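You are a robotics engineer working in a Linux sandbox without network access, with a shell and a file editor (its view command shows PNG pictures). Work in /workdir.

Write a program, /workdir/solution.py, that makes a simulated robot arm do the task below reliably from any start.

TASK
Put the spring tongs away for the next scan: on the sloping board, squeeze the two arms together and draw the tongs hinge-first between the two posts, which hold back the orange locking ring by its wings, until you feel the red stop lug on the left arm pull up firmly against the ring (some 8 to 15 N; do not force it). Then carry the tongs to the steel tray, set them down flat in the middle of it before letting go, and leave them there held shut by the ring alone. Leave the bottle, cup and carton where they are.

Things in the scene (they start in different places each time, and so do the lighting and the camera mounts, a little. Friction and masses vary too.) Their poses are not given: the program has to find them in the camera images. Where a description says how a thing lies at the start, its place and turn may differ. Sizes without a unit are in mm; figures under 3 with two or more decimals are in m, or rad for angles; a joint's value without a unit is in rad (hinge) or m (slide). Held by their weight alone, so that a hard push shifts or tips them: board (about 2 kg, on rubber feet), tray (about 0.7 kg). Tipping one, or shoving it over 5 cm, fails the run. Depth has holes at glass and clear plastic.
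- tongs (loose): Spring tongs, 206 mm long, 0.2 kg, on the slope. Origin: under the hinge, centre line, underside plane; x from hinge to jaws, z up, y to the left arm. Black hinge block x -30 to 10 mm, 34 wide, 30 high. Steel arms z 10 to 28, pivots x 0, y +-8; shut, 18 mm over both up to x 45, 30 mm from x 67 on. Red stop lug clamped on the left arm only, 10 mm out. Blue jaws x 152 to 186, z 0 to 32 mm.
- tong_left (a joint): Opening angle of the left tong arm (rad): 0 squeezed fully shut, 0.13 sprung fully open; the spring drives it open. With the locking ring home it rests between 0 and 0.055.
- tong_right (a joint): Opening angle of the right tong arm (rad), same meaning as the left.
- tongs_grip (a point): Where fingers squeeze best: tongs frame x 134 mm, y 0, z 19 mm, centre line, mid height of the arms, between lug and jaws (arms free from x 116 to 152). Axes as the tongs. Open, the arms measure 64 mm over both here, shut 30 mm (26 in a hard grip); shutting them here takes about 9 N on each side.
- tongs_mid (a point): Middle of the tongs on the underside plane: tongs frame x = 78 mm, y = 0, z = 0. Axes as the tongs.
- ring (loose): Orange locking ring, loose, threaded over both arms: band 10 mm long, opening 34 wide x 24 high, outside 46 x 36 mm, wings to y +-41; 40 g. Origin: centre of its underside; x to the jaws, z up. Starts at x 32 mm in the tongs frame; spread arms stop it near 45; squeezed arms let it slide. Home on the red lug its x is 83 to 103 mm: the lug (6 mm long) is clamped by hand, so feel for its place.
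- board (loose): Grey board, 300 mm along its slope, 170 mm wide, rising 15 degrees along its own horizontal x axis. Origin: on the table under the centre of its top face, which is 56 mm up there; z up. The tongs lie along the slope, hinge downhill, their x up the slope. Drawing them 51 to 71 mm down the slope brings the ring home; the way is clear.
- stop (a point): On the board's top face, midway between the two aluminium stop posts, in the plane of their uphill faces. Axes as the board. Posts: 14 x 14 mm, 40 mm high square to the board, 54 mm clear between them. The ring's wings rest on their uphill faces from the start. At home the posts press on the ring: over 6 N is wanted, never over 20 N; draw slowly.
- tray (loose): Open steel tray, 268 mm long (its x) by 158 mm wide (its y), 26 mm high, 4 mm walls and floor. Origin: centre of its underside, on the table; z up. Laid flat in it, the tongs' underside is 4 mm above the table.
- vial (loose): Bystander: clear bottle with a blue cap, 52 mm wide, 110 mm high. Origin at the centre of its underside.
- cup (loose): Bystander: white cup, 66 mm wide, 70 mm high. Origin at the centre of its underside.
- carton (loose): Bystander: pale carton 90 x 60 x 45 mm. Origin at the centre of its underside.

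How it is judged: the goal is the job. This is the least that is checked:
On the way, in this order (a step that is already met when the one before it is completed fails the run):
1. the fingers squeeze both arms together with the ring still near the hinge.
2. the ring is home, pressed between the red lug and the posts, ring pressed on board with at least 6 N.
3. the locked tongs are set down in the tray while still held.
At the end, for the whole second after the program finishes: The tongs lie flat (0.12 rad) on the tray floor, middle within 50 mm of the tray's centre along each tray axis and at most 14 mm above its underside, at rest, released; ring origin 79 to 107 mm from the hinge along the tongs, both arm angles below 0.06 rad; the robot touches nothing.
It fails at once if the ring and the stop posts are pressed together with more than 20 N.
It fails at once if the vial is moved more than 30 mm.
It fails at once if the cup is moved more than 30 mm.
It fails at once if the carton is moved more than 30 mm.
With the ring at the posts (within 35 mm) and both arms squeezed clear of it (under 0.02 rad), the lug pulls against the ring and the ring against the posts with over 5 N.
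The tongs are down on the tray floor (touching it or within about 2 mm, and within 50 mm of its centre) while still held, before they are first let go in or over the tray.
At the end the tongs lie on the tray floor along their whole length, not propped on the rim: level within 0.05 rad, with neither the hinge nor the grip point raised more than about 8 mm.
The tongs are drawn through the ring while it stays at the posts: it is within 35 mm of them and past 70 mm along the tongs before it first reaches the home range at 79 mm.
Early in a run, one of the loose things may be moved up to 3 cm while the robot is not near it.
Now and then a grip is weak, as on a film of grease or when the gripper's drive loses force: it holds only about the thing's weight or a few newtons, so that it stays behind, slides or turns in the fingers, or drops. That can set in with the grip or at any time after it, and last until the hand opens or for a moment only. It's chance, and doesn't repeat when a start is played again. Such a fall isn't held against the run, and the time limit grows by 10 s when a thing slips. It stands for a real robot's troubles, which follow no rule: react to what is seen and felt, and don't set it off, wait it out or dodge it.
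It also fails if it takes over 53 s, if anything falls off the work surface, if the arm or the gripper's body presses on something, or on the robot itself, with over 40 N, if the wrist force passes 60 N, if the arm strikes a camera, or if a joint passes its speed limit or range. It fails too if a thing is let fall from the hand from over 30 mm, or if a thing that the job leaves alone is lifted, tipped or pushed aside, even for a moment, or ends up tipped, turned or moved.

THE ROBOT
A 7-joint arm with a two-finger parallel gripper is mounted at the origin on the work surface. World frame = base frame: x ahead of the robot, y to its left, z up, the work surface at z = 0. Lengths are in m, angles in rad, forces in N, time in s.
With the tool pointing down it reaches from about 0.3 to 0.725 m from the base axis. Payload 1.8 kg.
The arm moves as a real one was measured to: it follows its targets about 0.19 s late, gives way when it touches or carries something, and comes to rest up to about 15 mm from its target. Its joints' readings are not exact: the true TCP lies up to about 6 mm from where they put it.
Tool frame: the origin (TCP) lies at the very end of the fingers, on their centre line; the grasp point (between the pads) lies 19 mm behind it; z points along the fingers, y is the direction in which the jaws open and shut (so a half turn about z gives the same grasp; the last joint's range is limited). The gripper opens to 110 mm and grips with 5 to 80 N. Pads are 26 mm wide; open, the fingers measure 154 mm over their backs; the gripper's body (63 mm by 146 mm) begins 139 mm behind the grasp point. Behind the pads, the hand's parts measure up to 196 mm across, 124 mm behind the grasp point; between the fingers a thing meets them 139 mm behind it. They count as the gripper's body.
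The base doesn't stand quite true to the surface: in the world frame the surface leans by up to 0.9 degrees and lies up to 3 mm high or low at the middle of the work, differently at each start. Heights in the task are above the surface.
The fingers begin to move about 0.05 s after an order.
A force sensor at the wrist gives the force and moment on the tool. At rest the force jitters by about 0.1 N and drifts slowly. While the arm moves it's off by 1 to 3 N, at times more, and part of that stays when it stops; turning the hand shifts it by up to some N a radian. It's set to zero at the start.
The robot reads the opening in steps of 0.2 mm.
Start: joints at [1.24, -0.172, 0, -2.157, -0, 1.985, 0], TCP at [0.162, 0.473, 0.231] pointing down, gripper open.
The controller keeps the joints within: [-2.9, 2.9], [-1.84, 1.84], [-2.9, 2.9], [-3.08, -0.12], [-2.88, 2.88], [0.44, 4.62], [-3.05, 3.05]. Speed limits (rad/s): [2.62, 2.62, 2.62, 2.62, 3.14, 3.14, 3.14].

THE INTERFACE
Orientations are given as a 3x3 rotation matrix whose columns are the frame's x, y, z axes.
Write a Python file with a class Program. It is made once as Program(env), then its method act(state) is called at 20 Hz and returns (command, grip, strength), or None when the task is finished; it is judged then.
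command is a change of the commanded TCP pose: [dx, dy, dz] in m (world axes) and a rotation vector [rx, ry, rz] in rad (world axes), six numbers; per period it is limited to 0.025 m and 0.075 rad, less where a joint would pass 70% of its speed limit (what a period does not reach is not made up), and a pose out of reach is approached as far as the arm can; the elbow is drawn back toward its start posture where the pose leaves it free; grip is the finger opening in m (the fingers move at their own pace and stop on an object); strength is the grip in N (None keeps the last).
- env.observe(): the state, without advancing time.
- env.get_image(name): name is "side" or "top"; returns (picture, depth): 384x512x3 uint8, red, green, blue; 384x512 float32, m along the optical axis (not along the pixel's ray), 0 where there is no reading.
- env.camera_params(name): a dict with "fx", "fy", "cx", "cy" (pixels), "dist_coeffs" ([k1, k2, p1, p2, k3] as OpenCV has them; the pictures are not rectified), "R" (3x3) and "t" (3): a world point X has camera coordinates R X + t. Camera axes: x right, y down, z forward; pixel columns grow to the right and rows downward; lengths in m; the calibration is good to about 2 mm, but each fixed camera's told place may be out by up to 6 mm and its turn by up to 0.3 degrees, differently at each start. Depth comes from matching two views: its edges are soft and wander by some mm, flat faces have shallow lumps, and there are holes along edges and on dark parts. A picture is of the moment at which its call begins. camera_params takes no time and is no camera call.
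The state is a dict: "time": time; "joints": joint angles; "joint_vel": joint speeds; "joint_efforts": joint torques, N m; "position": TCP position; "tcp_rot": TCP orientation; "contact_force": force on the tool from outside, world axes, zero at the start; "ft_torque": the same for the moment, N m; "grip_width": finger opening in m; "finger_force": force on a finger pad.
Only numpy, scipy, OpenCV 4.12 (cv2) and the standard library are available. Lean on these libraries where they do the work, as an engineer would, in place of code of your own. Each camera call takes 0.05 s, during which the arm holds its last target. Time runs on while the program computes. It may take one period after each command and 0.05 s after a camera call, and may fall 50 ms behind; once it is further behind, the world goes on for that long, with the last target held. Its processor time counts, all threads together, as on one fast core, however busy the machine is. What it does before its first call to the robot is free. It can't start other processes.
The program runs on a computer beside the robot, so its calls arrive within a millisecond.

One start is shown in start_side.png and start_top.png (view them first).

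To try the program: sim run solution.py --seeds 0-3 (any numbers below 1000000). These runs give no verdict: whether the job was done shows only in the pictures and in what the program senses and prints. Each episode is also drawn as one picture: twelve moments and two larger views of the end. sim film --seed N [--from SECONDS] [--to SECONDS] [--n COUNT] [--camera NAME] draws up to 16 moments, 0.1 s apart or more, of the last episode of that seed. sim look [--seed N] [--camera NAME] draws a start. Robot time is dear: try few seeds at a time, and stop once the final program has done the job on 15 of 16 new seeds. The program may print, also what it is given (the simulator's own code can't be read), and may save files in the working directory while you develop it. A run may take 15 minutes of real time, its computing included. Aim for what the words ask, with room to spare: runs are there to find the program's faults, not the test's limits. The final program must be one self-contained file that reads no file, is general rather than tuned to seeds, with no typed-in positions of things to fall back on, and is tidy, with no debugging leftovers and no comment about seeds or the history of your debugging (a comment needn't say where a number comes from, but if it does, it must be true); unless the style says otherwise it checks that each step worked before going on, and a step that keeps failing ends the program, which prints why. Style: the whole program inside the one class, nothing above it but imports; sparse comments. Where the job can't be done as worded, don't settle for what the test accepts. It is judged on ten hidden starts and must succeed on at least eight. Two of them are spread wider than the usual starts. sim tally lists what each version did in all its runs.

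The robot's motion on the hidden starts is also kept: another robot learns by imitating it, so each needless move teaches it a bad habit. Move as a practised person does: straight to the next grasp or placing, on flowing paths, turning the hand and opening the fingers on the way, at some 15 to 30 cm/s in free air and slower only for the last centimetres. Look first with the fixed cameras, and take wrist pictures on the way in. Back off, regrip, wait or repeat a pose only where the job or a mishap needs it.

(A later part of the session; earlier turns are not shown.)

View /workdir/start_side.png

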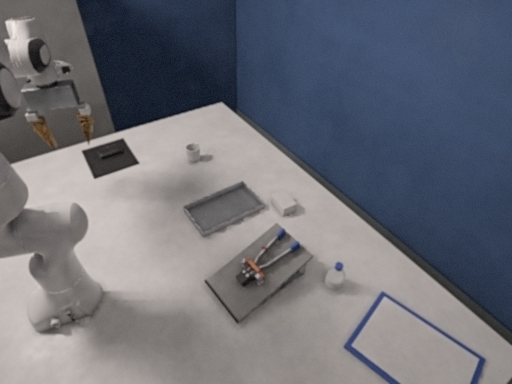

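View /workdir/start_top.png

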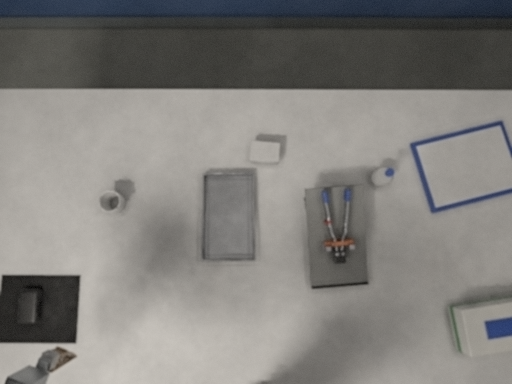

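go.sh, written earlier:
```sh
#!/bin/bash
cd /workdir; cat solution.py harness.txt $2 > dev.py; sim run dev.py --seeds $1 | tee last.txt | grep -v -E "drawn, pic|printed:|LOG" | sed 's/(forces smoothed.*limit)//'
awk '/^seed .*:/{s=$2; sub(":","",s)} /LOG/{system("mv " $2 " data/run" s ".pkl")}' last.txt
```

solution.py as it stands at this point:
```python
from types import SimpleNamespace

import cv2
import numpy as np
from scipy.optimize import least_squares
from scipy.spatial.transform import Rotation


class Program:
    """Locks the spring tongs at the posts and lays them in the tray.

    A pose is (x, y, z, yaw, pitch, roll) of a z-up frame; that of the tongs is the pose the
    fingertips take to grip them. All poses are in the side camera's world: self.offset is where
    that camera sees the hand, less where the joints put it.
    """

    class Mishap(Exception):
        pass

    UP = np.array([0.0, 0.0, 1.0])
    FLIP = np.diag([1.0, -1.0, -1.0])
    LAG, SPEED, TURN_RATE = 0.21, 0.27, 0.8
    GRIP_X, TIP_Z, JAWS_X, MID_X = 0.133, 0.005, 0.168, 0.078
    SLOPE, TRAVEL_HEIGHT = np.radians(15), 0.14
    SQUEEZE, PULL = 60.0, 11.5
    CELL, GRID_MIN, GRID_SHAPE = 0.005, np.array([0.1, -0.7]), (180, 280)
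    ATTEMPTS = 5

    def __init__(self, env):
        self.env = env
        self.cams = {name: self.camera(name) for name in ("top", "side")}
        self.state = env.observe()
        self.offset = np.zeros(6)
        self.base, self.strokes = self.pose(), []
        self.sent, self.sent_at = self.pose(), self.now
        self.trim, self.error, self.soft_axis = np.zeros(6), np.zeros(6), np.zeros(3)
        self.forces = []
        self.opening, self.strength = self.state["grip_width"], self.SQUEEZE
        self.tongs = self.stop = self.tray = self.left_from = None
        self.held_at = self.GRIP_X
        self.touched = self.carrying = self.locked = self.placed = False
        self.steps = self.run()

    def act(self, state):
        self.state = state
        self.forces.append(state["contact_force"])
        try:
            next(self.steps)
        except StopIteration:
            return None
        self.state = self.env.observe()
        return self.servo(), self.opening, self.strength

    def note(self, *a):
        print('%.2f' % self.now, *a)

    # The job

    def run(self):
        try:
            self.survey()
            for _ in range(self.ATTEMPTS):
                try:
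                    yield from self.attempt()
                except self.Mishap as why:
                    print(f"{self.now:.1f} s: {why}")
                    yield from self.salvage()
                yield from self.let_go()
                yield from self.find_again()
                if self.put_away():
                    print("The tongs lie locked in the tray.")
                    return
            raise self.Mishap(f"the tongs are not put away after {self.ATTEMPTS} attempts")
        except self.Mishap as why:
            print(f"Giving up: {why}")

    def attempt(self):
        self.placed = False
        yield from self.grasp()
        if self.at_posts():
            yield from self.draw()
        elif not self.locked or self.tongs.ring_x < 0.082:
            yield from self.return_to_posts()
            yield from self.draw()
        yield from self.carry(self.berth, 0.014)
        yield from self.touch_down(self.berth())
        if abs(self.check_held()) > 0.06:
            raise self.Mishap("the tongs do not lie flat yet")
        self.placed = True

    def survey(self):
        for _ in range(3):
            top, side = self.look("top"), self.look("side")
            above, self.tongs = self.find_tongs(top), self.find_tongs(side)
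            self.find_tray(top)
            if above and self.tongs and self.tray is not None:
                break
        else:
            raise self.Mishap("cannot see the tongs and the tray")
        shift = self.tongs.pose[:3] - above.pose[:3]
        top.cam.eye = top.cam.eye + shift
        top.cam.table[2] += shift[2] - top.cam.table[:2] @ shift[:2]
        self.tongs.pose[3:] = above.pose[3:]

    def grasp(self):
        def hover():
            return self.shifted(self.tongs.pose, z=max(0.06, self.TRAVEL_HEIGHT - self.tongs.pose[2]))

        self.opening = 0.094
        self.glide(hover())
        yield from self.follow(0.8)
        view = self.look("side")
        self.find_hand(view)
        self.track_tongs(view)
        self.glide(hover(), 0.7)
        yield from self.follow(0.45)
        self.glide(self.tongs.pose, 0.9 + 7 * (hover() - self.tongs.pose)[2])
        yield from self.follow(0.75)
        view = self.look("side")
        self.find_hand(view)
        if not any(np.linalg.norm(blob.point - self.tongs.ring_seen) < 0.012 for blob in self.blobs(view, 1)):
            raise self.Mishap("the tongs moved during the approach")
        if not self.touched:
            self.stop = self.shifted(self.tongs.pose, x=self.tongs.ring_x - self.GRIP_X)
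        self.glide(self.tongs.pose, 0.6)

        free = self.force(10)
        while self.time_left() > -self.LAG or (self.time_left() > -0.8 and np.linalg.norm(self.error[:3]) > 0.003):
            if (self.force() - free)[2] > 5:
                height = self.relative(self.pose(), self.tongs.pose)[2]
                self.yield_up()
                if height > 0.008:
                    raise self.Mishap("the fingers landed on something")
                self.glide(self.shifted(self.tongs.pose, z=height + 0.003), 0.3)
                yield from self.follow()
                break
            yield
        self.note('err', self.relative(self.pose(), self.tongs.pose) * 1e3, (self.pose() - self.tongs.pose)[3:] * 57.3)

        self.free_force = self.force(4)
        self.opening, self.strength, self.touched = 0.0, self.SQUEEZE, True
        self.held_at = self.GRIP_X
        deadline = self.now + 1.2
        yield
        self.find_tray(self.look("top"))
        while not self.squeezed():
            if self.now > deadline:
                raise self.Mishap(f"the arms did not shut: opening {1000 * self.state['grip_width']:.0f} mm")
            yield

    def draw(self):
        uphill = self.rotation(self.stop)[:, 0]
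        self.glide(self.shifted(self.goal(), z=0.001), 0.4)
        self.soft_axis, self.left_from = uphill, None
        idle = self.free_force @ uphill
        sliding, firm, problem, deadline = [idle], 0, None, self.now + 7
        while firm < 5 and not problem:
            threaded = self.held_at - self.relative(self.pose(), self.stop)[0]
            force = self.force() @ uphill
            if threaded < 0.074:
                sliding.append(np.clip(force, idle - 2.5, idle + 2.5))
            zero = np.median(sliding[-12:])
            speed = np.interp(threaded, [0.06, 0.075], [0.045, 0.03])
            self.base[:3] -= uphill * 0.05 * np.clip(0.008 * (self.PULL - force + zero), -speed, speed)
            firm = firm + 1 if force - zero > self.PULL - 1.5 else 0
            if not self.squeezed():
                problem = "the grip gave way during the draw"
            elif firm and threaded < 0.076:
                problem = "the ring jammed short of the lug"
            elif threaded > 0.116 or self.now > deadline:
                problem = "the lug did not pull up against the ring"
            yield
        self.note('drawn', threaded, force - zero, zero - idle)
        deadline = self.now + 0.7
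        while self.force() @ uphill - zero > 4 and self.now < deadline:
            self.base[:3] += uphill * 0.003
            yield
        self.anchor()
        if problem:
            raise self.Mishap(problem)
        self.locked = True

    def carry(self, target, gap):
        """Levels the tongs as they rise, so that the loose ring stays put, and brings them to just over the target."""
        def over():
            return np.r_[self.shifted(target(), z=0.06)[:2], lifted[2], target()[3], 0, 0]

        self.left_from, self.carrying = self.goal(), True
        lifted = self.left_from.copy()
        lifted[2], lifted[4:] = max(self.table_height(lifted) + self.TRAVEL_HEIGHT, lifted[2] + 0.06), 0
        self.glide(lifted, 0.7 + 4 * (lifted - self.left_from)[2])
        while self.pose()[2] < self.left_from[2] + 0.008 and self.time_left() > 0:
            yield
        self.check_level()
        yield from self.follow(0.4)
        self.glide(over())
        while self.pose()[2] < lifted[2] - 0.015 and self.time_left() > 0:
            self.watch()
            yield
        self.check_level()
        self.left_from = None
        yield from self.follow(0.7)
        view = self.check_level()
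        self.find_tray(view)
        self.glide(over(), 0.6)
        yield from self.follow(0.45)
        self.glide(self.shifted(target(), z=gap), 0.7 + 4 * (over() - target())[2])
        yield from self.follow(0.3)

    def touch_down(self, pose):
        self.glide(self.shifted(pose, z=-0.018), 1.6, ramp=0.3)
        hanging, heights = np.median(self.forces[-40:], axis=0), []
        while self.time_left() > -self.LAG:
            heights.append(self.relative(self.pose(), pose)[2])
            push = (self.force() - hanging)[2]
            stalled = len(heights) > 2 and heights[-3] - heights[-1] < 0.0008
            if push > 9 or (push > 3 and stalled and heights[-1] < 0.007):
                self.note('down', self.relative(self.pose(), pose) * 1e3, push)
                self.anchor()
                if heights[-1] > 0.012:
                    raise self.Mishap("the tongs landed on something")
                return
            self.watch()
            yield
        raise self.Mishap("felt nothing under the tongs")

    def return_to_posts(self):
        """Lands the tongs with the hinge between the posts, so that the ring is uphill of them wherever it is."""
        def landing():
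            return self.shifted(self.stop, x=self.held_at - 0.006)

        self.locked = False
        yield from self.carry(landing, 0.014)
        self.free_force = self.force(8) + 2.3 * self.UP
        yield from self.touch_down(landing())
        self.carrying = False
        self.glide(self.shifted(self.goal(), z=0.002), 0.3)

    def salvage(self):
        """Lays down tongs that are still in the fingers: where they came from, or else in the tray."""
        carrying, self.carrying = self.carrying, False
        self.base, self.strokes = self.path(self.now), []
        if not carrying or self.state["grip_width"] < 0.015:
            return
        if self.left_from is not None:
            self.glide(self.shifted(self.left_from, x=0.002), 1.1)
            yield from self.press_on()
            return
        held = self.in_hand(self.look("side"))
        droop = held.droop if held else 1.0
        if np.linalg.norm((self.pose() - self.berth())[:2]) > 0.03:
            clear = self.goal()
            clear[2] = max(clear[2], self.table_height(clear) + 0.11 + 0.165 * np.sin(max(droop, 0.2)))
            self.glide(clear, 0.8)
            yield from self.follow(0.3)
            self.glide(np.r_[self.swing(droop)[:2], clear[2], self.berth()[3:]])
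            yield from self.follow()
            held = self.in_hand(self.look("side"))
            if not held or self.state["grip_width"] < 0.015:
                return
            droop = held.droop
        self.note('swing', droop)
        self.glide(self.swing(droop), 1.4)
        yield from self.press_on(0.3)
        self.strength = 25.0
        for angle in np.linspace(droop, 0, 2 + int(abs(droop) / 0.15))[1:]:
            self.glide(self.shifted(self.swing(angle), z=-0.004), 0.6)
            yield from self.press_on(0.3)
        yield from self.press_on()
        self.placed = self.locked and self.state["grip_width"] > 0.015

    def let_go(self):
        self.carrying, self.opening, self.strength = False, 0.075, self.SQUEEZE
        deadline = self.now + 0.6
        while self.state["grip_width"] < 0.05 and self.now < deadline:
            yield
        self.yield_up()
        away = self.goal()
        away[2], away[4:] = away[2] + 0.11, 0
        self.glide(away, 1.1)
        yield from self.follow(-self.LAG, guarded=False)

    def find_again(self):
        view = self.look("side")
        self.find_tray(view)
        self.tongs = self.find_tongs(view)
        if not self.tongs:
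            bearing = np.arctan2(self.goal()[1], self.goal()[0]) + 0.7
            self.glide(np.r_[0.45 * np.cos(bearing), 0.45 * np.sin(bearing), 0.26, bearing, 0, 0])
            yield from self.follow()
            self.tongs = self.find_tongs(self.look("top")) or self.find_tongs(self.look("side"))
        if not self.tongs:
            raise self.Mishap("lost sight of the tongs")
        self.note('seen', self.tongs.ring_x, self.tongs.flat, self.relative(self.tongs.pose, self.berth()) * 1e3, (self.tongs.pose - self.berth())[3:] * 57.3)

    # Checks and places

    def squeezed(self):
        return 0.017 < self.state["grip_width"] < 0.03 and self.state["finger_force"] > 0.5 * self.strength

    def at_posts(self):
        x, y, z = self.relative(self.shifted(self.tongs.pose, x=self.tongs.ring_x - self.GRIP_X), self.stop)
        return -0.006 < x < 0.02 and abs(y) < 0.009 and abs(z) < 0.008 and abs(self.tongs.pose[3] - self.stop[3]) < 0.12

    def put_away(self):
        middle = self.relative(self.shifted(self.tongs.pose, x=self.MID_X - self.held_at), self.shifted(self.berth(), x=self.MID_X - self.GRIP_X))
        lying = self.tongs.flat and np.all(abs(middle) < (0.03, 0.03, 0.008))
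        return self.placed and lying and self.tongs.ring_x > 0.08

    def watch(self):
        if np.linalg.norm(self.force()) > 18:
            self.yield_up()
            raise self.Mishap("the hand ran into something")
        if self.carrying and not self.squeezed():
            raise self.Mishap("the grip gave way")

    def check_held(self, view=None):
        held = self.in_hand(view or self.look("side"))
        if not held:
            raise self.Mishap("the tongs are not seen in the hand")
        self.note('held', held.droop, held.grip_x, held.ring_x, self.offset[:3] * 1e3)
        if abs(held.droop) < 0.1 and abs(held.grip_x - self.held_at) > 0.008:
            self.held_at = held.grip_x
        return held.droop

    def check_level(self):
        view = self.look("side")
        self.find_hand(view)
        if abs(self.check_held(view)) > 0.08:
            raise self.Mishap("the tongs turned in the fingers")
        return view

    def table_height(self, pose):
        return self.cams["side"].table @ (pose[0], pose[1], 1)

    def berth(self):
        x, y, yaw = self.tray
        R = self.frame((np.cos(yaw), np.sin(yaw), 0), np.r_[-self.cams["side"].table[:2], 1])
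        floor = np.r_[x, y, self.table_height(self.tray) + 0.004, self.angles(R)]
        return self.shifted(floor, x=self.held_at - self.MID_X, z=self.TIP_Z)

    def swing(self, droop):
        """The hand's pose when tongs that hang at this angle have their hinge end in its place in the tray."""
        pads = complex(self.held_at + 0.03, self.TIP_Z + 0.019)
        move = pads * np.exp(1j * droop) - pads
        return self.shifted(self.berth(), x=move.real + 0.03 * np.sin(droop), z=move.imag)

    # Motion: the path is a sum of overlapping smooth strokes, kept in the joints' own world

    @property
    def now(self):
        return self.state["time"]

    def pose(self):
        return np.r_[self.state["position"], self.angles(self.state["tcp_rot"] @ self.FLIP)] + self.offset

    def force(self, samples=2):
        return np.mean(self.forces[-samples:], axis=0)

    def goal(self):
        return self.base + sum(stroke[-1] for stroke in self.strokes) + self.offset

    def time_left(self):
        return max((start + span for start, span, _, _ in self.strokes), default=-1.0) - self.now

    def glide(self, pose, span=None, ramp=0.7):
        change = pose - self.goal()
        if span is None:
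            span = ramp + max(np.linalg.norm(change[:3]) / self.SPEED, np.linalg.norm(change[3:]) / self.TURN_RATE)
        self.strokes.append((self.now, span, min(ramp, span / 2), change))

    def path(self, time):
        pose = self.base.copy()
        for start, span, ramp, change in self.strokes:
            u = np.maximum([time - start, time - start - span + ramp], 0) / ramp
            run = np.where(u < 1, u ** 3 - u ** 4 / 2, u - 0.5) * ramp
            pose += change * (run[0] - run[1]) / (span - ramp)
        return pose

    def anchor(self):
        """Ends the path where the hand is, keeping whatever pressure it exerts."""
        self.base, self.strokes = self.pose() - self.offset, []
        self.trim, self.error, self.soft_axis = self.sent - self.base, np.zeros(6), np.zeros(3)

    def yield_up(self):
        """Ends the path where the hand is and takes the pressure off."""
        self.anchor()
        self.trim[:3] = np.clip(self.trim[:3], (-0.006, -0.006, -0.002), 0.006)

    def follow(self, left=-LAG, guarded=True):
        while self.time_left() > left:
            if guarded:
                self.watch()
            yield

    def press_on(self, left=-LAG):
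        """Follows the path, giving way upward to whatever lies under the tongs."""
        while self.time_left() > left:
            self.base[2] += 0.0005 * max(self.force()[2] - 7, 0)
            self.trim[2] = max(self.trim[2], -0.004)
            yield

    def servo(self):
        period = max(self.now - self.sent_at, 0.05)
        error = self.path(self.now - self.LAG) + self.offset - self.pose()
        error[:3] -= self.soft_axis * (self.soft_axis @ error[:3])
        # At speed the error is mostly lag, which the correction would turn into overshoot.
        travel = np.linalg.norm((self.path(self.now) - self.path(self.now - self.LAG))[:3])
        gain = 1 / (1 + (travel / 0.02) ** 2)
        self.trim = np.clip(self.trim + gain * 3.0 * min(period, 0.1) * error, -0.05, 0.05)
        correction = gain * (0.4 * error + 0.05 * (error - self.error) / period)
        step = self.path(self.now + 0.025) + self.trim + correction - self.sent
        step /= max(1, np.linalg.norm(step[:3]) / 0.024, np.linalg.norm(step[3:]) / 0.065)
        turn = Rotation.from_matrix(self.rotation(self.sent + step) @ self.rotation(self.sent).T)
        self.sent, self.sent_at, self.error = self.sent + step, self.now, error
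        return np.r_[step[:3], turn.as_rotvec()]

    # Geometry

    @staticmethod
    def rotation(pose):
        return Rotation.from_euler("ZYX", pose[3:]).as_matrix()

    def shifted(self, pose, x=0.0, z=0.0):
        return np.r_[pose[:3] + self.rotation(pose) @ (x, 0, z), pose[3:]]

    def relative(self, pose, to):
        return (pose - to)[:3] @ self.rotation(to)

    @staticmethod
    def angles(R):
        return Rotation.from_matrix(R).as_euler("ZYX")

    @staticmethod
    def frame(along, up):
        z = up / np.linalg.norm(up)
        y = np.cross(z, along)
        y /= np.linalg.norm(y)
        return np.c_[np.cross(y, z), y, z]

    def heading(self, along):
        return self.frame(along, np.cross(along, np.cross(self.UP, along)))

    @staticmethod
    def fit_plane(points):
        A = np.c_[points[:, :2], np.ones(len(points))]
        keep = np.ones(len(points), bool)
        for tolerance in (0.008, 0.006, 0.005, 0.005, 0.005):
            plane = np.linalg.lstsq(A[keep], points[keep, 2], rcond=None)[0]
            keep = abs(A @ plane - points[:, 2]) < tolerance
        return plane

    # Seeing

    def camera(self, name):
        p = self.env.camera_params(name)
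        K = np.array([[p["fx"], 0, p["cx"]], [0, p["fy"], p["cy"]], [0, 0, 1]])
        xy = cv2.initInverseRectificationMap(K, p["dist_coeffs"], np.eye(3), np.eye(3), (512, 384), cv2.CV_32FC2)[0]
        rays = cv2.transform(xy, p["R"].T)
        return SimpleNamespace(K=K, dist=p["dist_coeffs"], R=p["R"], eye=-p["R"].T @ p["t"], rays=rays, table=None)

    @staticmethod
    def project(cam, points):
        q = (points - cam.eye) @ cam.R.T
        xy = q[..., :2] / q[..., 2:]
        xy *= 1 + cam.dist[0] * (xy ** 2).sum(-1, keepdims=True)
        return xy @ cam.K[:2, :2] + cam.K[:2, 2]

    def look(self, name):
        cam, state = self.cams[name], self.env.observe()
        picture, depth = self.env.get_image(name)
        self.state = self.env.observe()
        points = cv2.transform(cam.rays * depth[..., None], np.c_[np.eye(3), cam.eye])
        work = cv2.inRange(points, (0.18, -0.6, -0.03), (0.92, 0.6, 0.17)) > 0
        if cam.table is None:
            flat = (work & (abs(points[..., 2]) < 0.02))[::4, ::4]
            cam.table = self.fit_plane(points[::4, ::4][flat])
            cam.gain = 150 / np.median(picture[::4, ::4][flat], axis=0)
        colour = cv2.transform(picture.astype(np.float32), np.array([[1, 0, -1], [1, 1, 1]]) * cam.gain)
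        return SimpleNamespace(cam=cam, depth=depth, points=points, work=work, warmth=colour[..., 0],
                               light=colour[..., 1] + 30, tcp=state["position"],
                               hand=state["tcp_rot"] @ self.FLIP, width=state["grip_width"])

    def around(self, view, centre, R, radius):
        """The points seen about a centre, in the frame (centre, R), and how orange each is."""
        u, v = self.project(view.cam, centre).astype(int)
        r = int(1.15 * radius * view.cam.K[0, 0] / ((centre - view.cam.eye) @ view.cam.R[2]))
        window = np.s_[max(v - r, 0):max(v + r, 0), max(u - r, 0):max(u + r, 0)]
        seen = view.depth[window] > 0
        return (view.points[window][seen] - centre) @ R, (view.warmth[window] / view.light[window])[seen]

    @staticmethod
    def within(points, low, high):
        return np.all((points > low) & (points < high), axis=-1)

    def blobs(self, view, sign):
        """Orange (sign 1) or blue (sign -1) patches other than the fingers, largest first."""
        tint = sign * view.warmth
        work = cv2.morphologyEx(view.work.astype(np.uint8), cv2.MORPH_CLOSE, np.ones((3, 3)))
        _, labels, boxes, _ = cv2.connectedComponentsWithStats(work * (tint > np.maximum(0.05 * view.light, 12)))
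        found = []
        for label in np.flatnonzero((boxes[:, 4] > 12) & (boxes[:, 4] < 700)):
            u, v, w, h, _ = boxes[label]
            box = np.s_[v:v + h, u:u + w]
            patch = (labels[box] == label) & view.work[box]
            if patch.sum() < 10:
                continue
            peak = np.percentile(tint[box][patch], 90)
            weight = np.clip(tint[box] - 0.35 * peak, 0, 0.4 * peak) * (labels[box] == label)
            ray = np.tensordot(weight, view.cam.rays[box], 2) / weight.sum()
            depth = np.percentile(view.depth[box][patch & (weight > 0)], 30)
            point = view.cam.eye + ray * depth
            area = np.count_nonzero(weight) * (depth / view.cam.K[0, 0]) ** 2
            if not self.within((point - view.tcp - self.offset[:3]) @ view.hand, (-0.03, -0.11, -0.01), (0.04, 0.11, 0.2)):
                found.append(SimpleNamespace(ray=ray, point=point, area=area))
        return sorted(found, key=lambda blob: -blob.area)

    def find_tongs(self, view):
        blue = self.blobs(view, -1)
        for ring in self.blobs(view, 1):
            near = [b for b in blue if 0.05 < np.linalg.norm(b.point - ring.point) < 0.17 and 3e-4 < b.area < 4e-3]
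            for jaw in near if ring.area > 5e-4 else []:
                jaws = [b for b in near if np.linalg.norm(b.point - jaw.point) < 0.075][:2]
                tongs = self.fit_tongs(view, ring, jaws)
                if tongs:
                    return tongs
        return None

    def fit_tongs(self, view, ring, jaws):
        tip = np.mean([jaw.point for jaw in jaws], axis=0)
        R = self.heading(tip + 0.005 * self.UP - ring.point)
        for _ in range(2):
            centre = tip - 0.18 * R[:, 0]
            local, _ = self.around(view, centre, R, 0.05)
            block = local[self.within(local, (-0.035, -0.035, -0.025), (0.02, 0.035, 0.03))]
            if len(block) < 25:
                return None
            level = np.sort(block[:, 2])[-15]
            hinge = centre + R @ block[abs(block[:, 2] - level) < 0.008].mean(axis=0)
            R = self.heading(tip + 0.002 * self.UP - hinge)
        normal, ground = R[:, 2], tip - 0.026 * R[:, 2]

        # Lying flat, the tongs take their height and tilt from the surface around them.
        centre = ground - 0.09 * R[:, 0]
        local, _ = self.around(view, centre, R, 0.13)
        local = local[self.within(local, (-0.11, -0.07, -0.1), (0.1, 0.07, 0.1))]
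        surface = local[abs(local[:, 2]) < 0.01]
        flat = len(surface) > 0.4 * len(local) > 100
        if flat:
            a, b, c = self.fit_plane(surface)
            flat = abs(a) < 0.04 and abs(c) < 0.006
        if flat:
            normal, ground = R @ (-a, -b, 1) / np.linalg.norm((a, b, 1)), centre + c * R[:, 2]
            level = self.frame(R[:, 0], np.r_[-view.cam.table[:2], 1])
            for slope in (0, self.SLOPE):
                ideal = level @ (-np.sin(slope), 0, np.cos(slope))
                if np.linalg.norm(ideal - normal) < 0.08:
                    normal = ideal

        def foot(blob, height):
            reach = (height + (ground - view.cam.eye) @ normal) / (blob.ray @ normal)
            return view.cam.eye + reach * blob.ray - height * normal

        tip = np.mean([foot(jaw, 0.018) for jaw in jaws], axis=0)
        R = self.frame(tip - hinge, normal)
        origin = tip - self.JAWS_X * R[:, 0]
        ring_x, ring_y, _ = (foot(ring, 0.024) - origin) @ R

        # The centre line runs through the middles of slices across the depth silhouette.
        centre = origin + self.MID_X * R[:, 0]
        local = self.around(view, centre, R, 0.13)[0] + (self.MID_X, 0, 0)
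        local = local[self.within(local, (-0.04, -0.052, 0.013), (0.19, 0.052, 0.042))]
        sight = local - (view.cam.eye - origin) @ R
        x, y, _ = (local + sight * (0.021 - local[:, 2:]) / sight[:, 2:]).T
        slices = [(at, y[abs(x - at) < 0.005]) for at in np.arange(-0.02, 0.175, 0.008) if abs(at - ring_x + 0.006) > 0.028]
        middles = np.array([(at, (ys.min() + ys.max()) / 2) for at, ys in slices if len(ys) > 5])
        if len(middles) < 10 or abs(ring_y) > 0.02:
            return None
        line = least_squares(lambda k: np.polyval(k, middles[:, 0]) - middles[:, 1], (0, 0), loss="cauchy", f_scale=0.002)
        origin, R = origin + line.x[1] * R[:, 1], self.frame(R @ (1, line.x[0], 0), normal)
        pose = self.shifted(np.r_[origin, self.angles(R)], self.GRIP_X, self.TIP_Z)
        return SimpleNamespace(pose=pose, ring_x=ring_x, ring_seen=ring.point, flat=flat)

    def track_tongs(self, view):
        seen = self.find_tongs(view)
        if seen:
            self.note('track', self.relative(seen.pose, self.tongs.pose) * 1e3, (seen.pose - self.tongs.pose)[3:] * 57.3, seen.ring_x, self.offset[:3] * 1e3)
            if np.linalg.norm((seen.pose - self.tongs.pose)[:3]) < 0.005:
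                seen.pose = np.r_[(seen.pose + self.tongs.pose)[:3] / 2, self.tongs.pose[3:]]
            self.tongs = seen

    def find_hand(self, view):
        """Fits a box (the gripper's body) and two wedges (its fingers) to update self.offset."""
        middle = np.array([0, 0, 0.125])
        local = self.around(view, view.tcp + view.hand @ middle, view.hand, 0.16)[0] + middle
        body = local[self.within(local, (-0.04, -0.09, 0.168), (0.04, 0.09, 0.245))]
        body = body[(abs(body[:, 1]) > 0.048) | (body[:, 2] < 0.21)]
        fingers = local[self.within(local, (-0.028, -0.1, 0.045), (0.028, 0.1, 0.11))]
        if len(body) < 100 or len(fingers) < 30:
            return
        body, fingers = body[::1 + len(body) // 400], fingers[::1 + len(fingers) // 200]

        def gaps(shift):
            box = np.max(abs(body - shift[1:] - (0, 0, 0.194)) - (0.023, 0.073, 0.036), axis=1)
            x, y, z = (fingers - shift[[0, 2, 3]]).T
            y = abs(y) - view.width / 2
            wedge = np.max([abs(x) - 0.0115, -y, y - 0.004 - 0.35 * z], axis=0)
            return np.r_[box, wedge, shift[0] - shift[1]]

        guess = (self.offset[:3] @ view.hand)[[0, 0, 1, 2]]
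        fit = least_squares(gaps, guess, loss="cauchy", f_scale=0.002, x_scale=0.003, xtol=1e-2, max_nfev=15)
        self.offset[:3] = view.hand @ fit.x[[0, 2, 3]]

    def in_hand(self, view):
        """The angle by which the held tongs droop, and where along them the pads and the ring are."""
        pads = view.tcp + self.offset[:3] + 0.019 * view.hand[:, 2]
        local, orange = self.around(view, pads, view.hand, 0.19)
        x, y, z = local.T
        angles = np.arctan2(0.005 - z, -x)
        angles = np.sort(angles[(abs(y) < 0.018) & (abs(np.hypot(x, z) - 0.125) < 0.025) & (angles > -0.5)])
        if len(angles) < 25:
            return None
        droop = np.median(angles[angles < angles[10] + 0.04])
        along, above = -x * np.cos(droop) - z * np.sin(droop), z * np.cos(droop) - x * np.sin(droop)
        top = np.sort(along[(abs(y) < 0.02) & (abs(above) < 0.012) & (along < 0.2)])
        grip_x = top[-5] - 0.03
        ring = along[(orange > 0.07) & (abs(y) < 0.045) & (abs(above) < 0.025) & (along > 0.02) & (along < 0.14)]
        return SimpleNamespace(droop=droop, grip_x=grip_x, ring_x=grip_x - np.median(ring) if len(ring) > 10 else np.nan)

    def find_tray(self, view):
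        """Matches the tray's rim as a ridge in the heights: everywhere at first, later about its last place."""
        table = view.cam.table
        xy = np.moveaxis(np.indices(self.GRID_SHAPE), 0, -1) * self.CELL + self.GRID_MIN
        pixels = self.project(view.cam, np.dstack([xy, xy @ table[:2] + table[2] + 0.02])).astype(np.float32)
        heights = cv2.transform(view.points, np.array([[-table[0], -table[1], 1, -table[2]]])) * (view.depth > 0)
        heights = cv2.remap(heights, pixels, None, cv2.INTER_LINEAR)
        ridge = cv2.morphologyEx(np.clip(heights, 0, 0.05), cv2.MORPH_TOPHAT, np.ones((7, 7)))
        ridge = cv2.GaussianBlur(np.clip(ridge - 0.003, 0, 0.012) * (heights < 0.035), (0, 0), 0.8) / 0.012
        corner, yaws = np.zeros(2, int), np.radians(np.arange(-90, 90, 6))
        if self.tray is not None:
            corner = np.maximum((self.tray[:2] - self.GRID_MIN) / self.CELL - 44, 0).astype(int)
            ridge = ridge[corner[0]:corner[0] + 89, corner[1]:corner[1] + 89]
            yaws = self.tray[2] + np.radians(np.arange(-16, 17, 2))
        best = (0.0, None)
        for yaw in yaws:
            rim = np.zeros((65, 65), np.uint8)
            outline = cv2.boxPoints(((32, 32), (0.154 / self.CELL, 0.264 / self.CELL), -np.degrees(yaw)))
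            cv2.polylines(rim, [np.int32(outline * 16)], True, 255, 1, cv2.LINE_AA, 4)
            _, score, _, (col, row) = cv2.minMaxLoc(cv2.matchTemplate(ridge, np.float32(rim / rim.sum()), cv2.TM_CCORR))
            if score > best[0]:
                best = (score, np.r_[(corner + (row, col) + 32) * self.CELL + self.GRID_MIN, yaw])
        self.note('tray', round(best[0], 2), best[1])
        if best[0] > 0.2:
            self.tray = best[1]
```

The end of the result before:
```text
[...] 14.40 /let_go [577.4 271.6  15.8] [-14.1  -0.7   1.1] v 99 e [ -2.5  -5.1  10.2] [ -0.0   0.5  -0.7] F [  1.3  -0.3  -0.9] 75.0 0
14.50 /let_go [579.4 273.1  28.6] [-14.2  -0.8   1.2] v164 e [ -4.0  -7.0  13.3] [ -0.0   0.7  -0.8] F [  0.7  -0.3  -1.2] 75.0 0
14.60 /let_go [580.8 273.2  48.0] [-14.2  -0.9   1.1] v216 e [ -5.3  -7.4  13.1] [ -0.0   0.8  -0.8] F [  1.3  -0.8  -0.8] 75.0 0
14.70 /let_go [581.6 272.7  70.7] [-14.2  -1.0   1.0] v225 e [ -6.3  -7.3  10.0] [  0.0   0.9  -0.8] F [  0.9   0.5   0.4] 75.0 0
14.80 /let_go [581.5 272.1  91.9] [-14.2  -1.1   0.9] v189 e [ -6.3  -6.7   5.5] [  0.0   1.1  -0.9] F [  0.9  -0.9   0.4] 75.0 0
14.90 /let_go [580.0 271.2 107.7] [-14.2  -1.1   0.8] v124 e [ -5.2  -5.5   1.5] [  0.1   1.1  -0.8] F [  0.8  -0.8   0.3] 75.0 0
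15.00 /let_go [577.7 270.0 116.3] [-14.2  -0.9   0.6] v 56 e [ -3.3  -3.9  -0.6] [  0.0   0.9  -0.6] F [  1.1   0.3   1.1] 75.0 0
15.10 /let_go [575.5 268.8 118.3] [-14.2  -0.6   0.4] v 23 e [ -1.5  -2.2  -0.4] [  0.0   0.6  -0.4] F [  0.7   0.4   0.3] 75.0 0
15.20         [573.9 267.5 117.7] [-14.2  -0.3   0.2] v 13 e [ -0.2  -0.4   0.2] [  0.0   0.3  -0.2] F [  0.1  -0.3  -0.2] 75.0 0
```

```bash
cd /workdir; python3 - <<'E'
s=open('solution.py').read()
def rep(a,b):
    global s
    assert s.count(a)==1,a
    s=s.replace(a,b)
rep("0.133, 0.005, 0.168","0.133, 0.007, 0.168")
rep('''        if abs(self.check_held()) > 0.06:
            raise self.Mishap("the tongs do not lie flat yet")
''','''        self.check_level()
''')
rep(s[s.index("    def check_held"):s.index("    def table_height")],'''    def check_level(self):
        view = self.look("side")
        self.find_hand(view)
        held = self.in_hand(view)
        if not held:
            raise self.Mishap("the tongs are not seen in the hand")
        self.note('held', np.array([held.droop, held.grip_x, held.ring_x]) * 1e3, self.offset[:3] * 1e3)
        if abs(held.droop) > 0.08:
            raise self.Mishap("the tongs turned in the fingers")
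        if abs(held.grip_x - self.held_at) > 0.008:
            self.held_at = held.grip_x
        return view

''')
rep("self.MID_X - self.held_at), self.shifted(self.berth(), x=self.MID_X - self.GRIP_X))","self.MID_X - self.GRIP_X),\n                               self.shifted(self.berth(), x=self.MID_X - self.held_at))")
rep("np.arctan2(0.005 - z, -x)","np.arctan2(0.011 - self.TIP_Z - z, -x)")
rep('''        top = np.sort(along[(abs(y) < 0.02) & (abs(above) < 0.012) & (along < 0.2)])
        grip_x = top[-5] - 0.03
''','''        counts, edges = np.histogram(along[(abs(y) < 0.02) & (abs(above - 0.004) < 0.008)], np.arange(0.12, 0.21, 0.005))
        grip_x = edges[np.argmax(np.r_[counts, 0] < 2)] - 0.031
''')
rep('''        deadline = self.now + 0.6
        while self.state["grip_width"] < 0.05 and self.now < deadline:
            yield
        self.yield_up()
''','''        self.yield_up()
        deadline = self.now + 0.6
        while self.state["grip_width"] < 0.04 and self.now < deadline:
            yield
''')
rep("best[0] > 0.2:","best[0] > 0.25:")
open('solution.py','w').write(s)
E
./go.sh 6-13 epi.txt
```

```text
seed 6: ran (16.4 s)
  peaks : {'wrist_N': 11.91, 'joint_speed': 0.35}
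    0.10 tray 0.47 [ 0.45  -0.13  -0.105]
    2.60 track [ 0.442 -0.407 -0.246] [ 1.141 -0.186  0.238] 0.033226353796003555 [-1.969  2.652  0.747]
    4.45 err [ 1.435  1.63  -1.146] [-0.546  0.045  0.379]
    4.55 tray 0.47 [ 0.48  -0.13  -0.105]
    7.75 drawn 0.08896256057061136 10.44444076539193 0.07203720980999001
    8.90 held [ 36.352 134.     88.031] [-1.738  2.721  0.544]
    9.20 held [ 23.263 134.     87.656] [-2.047  4.111  2.631]
    9.85 held [ 28.885 134.     87.603] [-1.755  4.254  1.113]
    9.85 tray 0.69 [ 0.475 -0.125 -0.105]
    12.15 down [-0.327  0.392 -2.499] 4.732584482541366
    12.20 held [  9.439 134.     89.264] [-1.844  4.719  3.23 ]
    13.75 tray 0.63 [ 0.475 -0.125 -0.105]
    13.75 seen 0.08784892145149766 True [ 0.678  3.539 -0.002] [ 3.414 -0.006  0.024]
    The tongs lie locked in the tray.
    13.75 DONE
    TRUTH ring 89.6 home 89.4 start ring 32.1
seed 7: ran (17.95 s)
  peaks : {'wrist_N': 12.98, 'joint_speed': 0.38}
    0.10 tray 0.55 [0.545 0.285 0.209]
    2.95 track [ 0.002  0.106 -0.213] [ 1.433  0.154 -0.021] 0.03205062815440434 [-5.098  3.362 -1.338]
    4.80 err [ 0.504 -1.703 -1.894] [-0.007  0.197 -0.203]
    4.90 tray 0.5 [0.53  0.28  0.209]
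    8.30 drawn 0.09998840624976768 10.689926594538596 -0.2546581313885144
    9.45 held [ -1.217 134.     99.85 ] [-2.408  4.291 -1.115]
    9.75 held [ -1.034 134.    101.054] [-4.279  4.478 -0.192]
    11.45 held [ -2.352 134.     98.78 ] [-6.701  3.895  0.467]
    11.45 tray 0.62 [0.53  0.28  0.209]
    13.70 down [ 0.281 -2.902 -0.645] 5.252867173071422
    13.75 held [-17.317 139.    103.84 ] [-7.105  4.33  -1.054]
    15.30 tray 0.67 [0.525 0.28  0.209]
    15.30 seen 0.09788224403484796 True [ 8.499 -3.797  0.842] [ 1.005 -0.011 -0.01 ]
    The tongs lie locked in the tray.
    15.30 DONE
    TRUTH ring 100.2 home 100.5 start ring 32.5
seed 8: ran (16.75 s)
  peaks : {'wrist_N': 12.25, 'joint_speed': 0.48}
    0.10 tray 0.52 [ 0.62  -0.235 -0.105]
    1.75 track [-0.229  0.601  0.66 ] [ 0.405  0.143 -0.196] 0.035344569596377114 [-2.42  -6.248 -4.682]
    3.60 err [ 1.012 -0.284 -1.343] [-0.405  0.018 -0.204]
    3.70 tray 0.53 [ 0.635 -0.24  -0.105]
    7.30 drawn 0.0967261338932233 10.249237262782566 0.6659802768687336
    8.40 held [ -5.724 134.     95.781] [-4.478 -7.458 -3.533]
    8.75 held [  6.98  134.     94.515] [-5.024 -5.481 -2.7  ]
    10.25 held [ 12.569 134.     92.86 ] [-3.314 -3.423 -2.483]
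    10.25 tray 0.69 [ 0.635 -0.24  -0.07 ]
    12.50 down [2.652 0.068 0.422] 4.731024164005973
    12.55 held [ -6.621 134.     93.415] [-1.889 -4.588 -3.01 ]
    14.10 tray 0.64 [ 0.635 -0.235 -0.07 ]
    14.10 seen 0.09588520079429302 True [ 2.424 -3.977  0.077] [0.225 0.001 0.002]
    The tongs lie locked in the tray.
    14.10 DONE
    TRUTH ring 94.9 home 95.5 start ring 33.3
seed 9: ran (17.55 s)
  peaks : {'wrist_N': 12.3, 'joint_speed': 0.43}
    0.10 tray 0.45 [0.6   0.24  0.209]
    2.95 track [-0.455  0.022  0.154] [0.567 0.135 0.506] 0.03245637020925421 [-5.681  4.757 -5.612]
    4.80 err [ 0.156 -1.897 -1.671] [-0.056  0.188 -0.084]
    4.90 tray 0.54 [0.61  0.25  0.244]
    8.00 drawn 0.09551579443938885 10.84738091607056 -0.34773033852647184
    9.05 held [ -2.939 134.     95.852] [-4.526  5.616 -7.152]
    9.40 held [ -8.112 134.     94.758] [-4.758  6.844 -5.61 ]
    11.00 held [ -0.739 139.     97.036] [-6.807  7.268 -5.547]
    11.00 tray 0.61 [0.605 0.25  0.244]
    13.30 down [ 0.674 -0.946 -2.684] 6.552189016827571
    13.35 held [-14.412 139.     99.638] [-9.748  6.798 -5.978]
    14.90 tray 0.72 [0.605 0.25  0.244]
    14.90 seen 0.09279928645729063 True [ 2.006 -0.041  0.689] [ 0.329 -0.001  0.004]
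    The tongs lie locked in the tray.
    14.90 DONE
    TRUTH ring 96.1 home 97.1 start ring 32.6
seed 10: ran (16.4 s)
  peaks : {'wrist_N': 12.87, 'joint_speed': 0.35}
    0.10 tray 0.53 [ 0.52  -0.185  0.209]
    2.30 track [-0.618  0.582  0.523] [-0.92   0.054  0.313] 0.03491053560773064 [-5.608  2.376  4.77 ]
    4.15 err [ 1.311 -0.18  -0.943] [-0.277 -0.004 -0.108]
    4.25 tray 0.53 [ 0.525 -0.205  0.209]
    7.70 drawn 0.10150649583317006 10.463284679337852 0.410972282848615
    8.80 held [ -0.427 129.     97.847] [-6.512  2.71   3.17 ]
    9.15 held [ 14.099 129.     97.164] [-6.496  3.149  4.178]
    9.85 held [ 21.583 134.     99.346] [-5.537  4.942  4.315]
    9.85 tray 0.68 [ 0.525 -0.2    0.209]
    12.15 down [0.16  1.086 0.446] 5.315703462003389
    12.20 held [-24.399 134.     99.706] [-5.327  5.953  1.801]
    13.75 tray 0.68 [ 0.525 -0.2    0.209]
    13.75 seen 0.09830880652801878 True [4.052 4.483 0.034] [ 0.408 -0.005  0.004]
    The tongs lie locked in the tray.
    13.75 DONE
    TRUTH ring 100.4 home 100.2 start ring 33.5
seed 11: ran (16.2 s, 0.05 s of it while the program computed)
  peaks : {'wrist_N': 12.41, 'joint_speed': 0.27}
    0.10 tray 0.5 [ 0.39  -0.225 -0.209]
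    1.95 track [0.802 0.435 0.176] [-1.406 -0.174 -0.295] 0.031551417057326246 [-3.017 -0.745  2.668]
    3.80 err [ 1.028  0.078 -1.33 ] [-0.431 -0.069 -0.022]
    3.90 tray 0.52 [ 0.39  -0.205 -0.209]
    6.95 drawn 0.09208272890053798 10.911814086346375 0.05126490399569733
    8.00 held [ 37.36  134.     91.139] [-3.716 -0.196  3.672]
    8.35 held [ 22.802 134.     89.51 ] [-2.41   1.349  3.68 ]
    9.85 held [ 17.429 139.     95.42 ] [-1.874  1.536  3.179]
    9.85 tray 0.66 [ 0.39  -0.2   -0.209]
    11.95 down [0.26  0.475 1.47 ] 10.914854456315833
    12.00 held [ 17.388 139.     95.699] [-1.089  1.23   2.759]
    13.55 tray 0.6 [ 0.39  -0.2   -0.209]
    13.55 seen 0.09356096520563018 True [-2.302  1.253  0.178] [-2.771 -0.006  0.017]
    The tongs lie locked in the tray.
    13.55 DONE
    TRUTH ring 94.2 home 93.4 start ring 32.8
seed 12: ran (16.55 s)
  peaks : {'wrist_N': 12.02, 'joint_speed': 0.37}
    0.10 tray 0.45 [ 0.475  0.13  -0.209]
    2.80 track [ 0.037 -0.627  0.127] [ 2.127  0.135 -0.665] 0.03206813806373116 [-7.621  4.497  0.089]
    4.65 err [ 0.779 -1.142 -1.566] [-0.007  0.143 -0.17 ]
    4.75 tray 0.45 [ 0.46   0.145 -0.244]
    7.75 drawn 0.08401024402899906 10.188699661782069 0.5771252463388927
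    8.90 held [  4.479 134.     85.201] [-8.058  6.676 -0.114]
    9.20 held [  8.371 134.     84.189] [-6.631  6.015  0.128]
    10.10 held [ 20.126 134.     82.573] [-7.68   6.127 -0.124]
    10.10 tray 0.54 [ 0.455  0.14  -0.209]
    12.30 down [-0.208 -0.453 -1.495] 11.918359167146386
    12.35 held [ -2.789 139.     87.672] [-9.079  4.992 -0.185]
    13.90 tray 0.63 [ 0.455  0.14  -0.209]
    13.90 seen 0.08435527896925862 True [-2.842 -4.015  0.516] [ 1.794  0.01  -0.018]
    The tongs lie locked in the tray.
    13.90 DONE
    TRUTH ring 85.8 home 84.5 start ring 32.6
seed 13: ran (17.65 s, 0.05 s of it while the program computed)
  peaks : {'wrist_N': 12.18, 'joint_speed': 0.38}
    0.15 tray 0.51 [ 0.605  0.19  -0.314]
    3.20 track [ 0.154 -0.415  0.023] [0.593 0.505 0.017] 0.03192660639567448 [-5.073  0.383  0.224]
    5.05 err [ 1.077 -1.301 -1.801] [-0.095  0.11  -0.055]
    5.15 tray 0.52 [ 0.59   0.165 -0.314]
    8.25 drawn 0.08939542415462778 10.327376749806321 0.03842522039073032
    9.35 held [ 15.809 139.     95.745] [-6.455  1.932  0.578]
    9.65 held [ -3.568 134.     89.752] [-5.762  2.005  1.119]
    11.05 held [ -1.491 134.     89.426] [-7.707  1.224  0.432]
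    11.05 tray 0.55 [ 0.59   0.16  -0.279]
    13.40 down [ 0.379 -2.142 -1.395] 6.112045695611379
    13.45 held [ -5.429 134.     88.984] [-7.418  1.278  0.486]
    15.00 tray 0.62 [ 0.585  0.16  -0.279]
    15.00 seen 0.09146775008113286 True [ 3.203 -3.788  1.144] [ 1.676 -0.002  0.024]
    The tongs lie locked in the tray.
    15.00 DONE
    TRUTH ring 91.8 home 90.4 start ring 31.4
8 run
```

```bash
cd /workdir; python3 - <<'E'
s=open('solution.py').read()
def rep(a,b):
    global s
    assert s.count(a)==1,a
    s=s.replace(a,b)
rep("self.glide(self.shifted(pose, z=-0.018), 1.6, ramp=0.3)","self.glide(self.shifted(pose, z=-0.016), 1.7, ramp=0.3)")
rep("self.carry(self.berth, 0.014)","self.carry(self.berth)");rep("self.carry(landing, 0.014)","self.carry(landing)");rep("def carry(self, target, gap)","def carry(self, target)");rep("z=gap)","z=0.012)")
open('solution.py','w').write(s)
E
cat > inj.sh <<'E'
#!/bin/bash
# seeds phase delay duration strength disguise
cd /workdir; cat > inj.txt <<X

_I = Program
class Program(_I):
    t_ph = None; over = False
    def act(s, st):
        if s.t_ph is None and s.log and s.log[-1]['ph'].endswith('$2'): s.t_ph = st['time']
        on = s.t_ph is not None and not s.over and 0 <= st['time'] - s.t_ph - $3 < $4
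        if on and s.opening > 0.02: s.over, on = True, False
        s.fake = $6 and s.t_ph is not None and not s.over and 0 <= st['time'] - s.t_ph - $3 < $4 + .3
        r = super().act(st)
        if r is not None and on:
            r = (r[0], 0.06, 60) if $5 == 0 else (r[0], r[1], $5)
        return r
    def squeezed(s):
        return s.state['grip_width'] > .017 if s.fake else super().squeezed()
X
./go.sh $1 inj.txt
E
chmod +x inj.sh; ./inj.sh 20-20 draw 0.7 99 5 False; ./inj.sh 21-21 carry 0 99 10 True;  ./inj.sh 22-22 carry 1.4 0.6 9 True
```

```text
seed 20: ran (51.4 s, 0.05 s of it while the program computed)
  peaks : {'wrist_N': 14.67, 'joint_speed': 0.38}
    0.10 tray 0.49 [0.525 0.105 0.314]
    2.75 track [-0.049 -0.165  0.293] [ 0.887 -0.231  0.285] 0.03334942548902533 [-2.61  -0.893 -4.939]
    4.60 err [ 0.45  -1.345 -1.662] [-0.01   0.174 -0.151]
    4.70 tray 0.46 [0.53  0.085 0.279]
    5.75 drawn 0.05299293109056491 -1.0648096417279276 0.7170680932390562
    5.8 s: the grip gave way during the draw
    7.15 tray 0.65 [0.53  0.085 0.279]
    7.15 seen 0.05598038228262896 True [-132.038 -219.304   69.552] [-14.215 -15.183  -0.166]
    7.45 track [-1.174  0.43   0.139] [ 0.079  0.004 -0.152] 0.057140605315834495 [ 0.035  1.202 -3.79 ]
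    9.30 err [-0.162  0.439 -0.266] [ 0.021 -0.08  -0.017]
    9.40 tray 0.48 [0.53  0.085 0.314]
    11.85 drawn 0.08489693879266663 10.666779732149273 1.7486403277098368
    12.90 held [ 17.384 134.     83.058] [-0.4   -0.538 -4.003]
    13.25 held [  0.586 134.     82.571] [-1.594  0.109 -4.211]
    13.95 held [  4.154 139.     83.684] [-0.564  0.69  -3.994]
    13.95 tray 0.58 [0.525 0.085 0.314]
    16.30 down [-0.792 -1.139 -0.615] 9.190308193019959
    16.35 held [ -0.149 134.     81.653] [-1.497 -1.876 -3.532]
    17.90 tray 0.73 [0.53  0.085 0.314]
    17.90 seen 0.07908528452689274 True [-6.288 -0.748  0.807] [ 0.029  0.    -0.   ]
    17.95 track [ 0.334 -0.63  -0.404] [ 0.539  0.008 -0.003] 0.07904193092251423 [-1.6    0.444 -4.063]
    20.30 err [0.376 0.632 0.05 ] [0.097 0.098 0.17 ]
    20.40 tray 0.22 [0.53  0.085 0.314]
    21.25 held [  8.522 139.     82.183] [-1.075 -1.757 -4.092]
    21.80 held [ 11.376 139.     83.154] [-1.375 -0.124 -4.816]
    22.45 held [ 17.25  134.     78.787] [-2.079  1.245 -4.256]
    22.45 tray 0.66 [0.53  0.085 0.314]
    24.45 down [-3.511  1.52   0.197] 5.600673059835842
    27.90 drawn 0.08631642344064784 10.607018982023241 0.2295918907081438
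    29.00 held [ 18.444 134.     83.836] [-0.505 -1.201 -4.215]
    29.30 held [ 11.489 134.     83.22 ] [-1.746  0.752 -3.449]
    30.05 held [  4.085 134.     79.737] [-0.982  0.637 -4.705]
    30.05 tray 0.58 [0.53  0.085 0.314]
    32.40 down [-0.772 -1.33  -0.52 ] 5.973300375064202
    32.45 held [ -6.3   134.     80.411] [-1.814 -2.222 -4.597]
    34.00 tray 0.68 [0.53  0.085 0.314]
    34.00 seen 0.07854583062567481 True [-0.835 -3.738  0.725] [-0.732 -0.01   0.004]
    34.05 track [ 0.077  0.705 -0.156] [ 0.1    0.001 -0.001] 0.07862886011528449 [-1.809  1.052 -3.889]
    36.40 err [-0.187  0.903 -0.114] [-0.047  0.093  0.196]
    36.50 tray 0.23 [0.53  0.085 0.314]
    37.35 held [ 11.663 139.     80.567] [-0.778 -1.379 -4.504]
    37.90 held [ -0.372 139.     81.322] [-1.426 -0.292 -5.038]
    38.55 held [ 23.938 139.     81.231] [-2.023  0.845 -4.063]
    38.55 tray 0.65 [0.53  0.085 0.314]
    40.55 down [-3.508  1.507  0.314] 5.534125174891377
    43.85 drawn 0.08428244278932157 10.576983063989582 0.3850873204129094
    44.95 held [ 17.601 139.     86.337] [-0.071 -1.074 -4.082]
    45.25 held [  2.869 134.     81.643] [-1.981  0.632 -3.967]
    46.00 held [  6.015 139.     83.057] [-0.538  0.114 -4.363]
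    46.00 tray 0.58 [0.525 0.085 0.314]
    48.35 down [-0.856 -1.265 -0.242] 6.179139745660938
    48.40 held [  3.199 139.     82.635] [-1.468 -1.307 -3.735]
    49.95 tray 0.69 [0.525 0.085 0.314]
    49.95 seen 0.08031334458731103 True [-3.62  -3.416  1.108] [-0.753 -0.011  0.004]
    The tongs lie locked in the tray.
1 run
seed 21: ran (33.95 s)
  peaks : {'wrist_N': 14.0, 'joint_speed': 0.55}
    0.10 tray 0.46 [ 0.475 -0.045 -0.209]
    2.35 track [-0.304 -4.406  5.153] [-2.809 -2.17   0.202] 0.03369972958563546 [-5.59  -0.11  -7.201]
    4.20 err [ 1.397  0.425 -1.022] [-0.317 -0.074 -0.085]
    4.30 tray 0.47 [ 0.485 -0.075 -0.209]
    7.40 drawn 0.08879609026506972 10.845484657351363 0.81483409908854
    8.50 held [163.337 139.     95.595] [-5.535  1.925 -7.033]
    8.5 s: the tongs turned in the fingers
    11.40 tray 0.7 [ 0.485 -0.075 -0.244]
    11.40 seen 0.06894028540184953 False [ 18.442 223.298 103.363] [ -2.021 -29.993  -0.885]
    12.00 track [-0.015  2.459 -0.117] [ 0.829  0.553 -1.483] 0.06910491684355242 [-4.459  2.799 -8.102]
    13.80 err [-0.157 -0.276 -1.346] [-0.106  0.03   0.066]
    13.90 tray 0.48 [ 0.485 -0.075 -0.244]
    14.70 held [ 12.962 129.     70.224] [-6.639  2.066 -6.953]
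    14.95 held [ -9.198 129.     68.082] [-5.658  1.909 -7.21 ]
    15.05 held [ -5.3   114.     52.809] [-5.101  2.049 -7.471]
    15.05 tray 0.7 [ 0.485 -0.075 -0.244]
    17.65 down [-3.14  -2.281 -8.973] 9.77404130011569
    20.45 drawn 0.06838623034182355 10.073302514162204 2.5
    20.9 s: the ring jammed short of the lug
    22.45 tray 0.7 [ 0.485 -0.075 -0.244]
    22.45 seen 0.08964115750669639 True [ 43.179 217.283  61.88 ] [ -3.079 -15.028  -0.422]
    22.75 track [0.337 0.082 0.407] [-0.543 -0.007  0.06 ] 0.08943172920947462 [-4.157  1.258 -7.081]
    24.70 err [-0.054  0.268  0.609] [-0.093 -0.133  0.172]
    24.80 tray 0.46 [ 0.485 -0.075 -0.244]
    26.70 drawn 0.08953293669909126 10.771165144407512 0.0
    27.80 held [ 17.184 134.     87.129] [-5.465  0.947 -7.528]
    28.10 held [  3.101 134.     89.073] [-5.892  1.916 -8.049]
    28.70 held [ 15.578 134.     87.344] [-4.934  3.116 -7.598]
    28.70 tray 0.68 [ 0.485 -0.075 -0.244]
    30.95 down [-0.122  0.556 -0.27 ] 7.589568223857635
    31.00 held [-15.104 139.     93.472] [-5.514  0.892 -8.879]
    32.55 tray 0.64 [ 0.485 -0.075 -0.244]
    32.55 seen 0.08841049403727747 True [-1.673 -0.014  0.101] [-0.148 -0.001 -0.002]
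    The tongs lie locked in the tray.
1 run
seed 22: ran (36.55 s)
  peaks : {'wrist_N': 15.7, 'joint_speed': 0.44}
    0.10 tray 0.51 [0.63  0.21  0.209]
    2.80 track [-0.165  0.229 -0.003] [ 1.398  0.257 -0.048] 0.03357839920507586 [-5.429  1.574  0.717]
    4.65 err [ 1.561 -0.395 -1.664] [-0.149  0.009  0.098]
    4.75 tray 0.5 [0.65  0.205 0.209]
    8.20 drawn 0.09847171564207519 10.286715215169602 -0.07843204556565064
    9.35 held [ -0.841 139.    102.402] [-5.237  0.373 -0.545]
    9.70 held [-12.462 139.     99.973] [-3.566  0.629 -0.586]
    10.75 held [855.26 139.      nan] [-4.766  1.891 -1.209]
    10.8 s: the tongs turned in the fingers
    12.55 swing 0.802492994995512
    17.70 tray 0.57 [0.66  0.24  0.035]
    17.70 seen 0.018116543067318396 False [-11.544 -23.338  -0.803] [13.518  1.477  0.141]
    17.75 track [-2.54  -0.484  0.724] [ 2.883 -1.477  0.011] 0.022700584205114536 [-5.264  3.024 -1.017]
    20.60 err [1.994 3.412 5.362] [ 0.092 -0.133  0.286]
    20.70 tray 0.23 [0.675 0.24  0.035]
    21.50 held [ 69.569 139.        nan] [-5.836  1.814 -0.346]
    22.05 held [ 68.688 144.        nan] [-5.273  1.346 -0.837]
    23.00 held [ 76.45  139.     15.283] [-4.471  1.204 -1.25 ]
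    23.00 tray 0.48 [0.66  0.24  0.035]
    24.75 down [1.094 3.721 8.234] 11.421070462351768
    28.95 drawn 0.10921127575029016 10.49825841231331 2.5
    30.05 held [ 38.458 139.    100.507] [-4.907  0.643 -1.001]
    30.35 held [ 28.723 139.    100.814] [-4.593  1.148  1.037]
    31.55 held [ 43.374 144.    105.536] [-6.566  2.333 -0.334]
    31.55 tray 0.63 [0.66  0.24  0.035]
    33.55 down [ 3.949 -0.8    4.842] 3.0732865150904813
    33.60 held [ 48.244 144.    105.046] [-5.919  1.391 -0.382]
    35.15 tray 0.7 [0.66  0.24  0.035]
    35.15 seen 0.0971758564385515 True [ 3.198 -2.413  1.31 ] [-0.395 -0.001 -0.004]
    The tongs lie locked in the tray.
1 run
```

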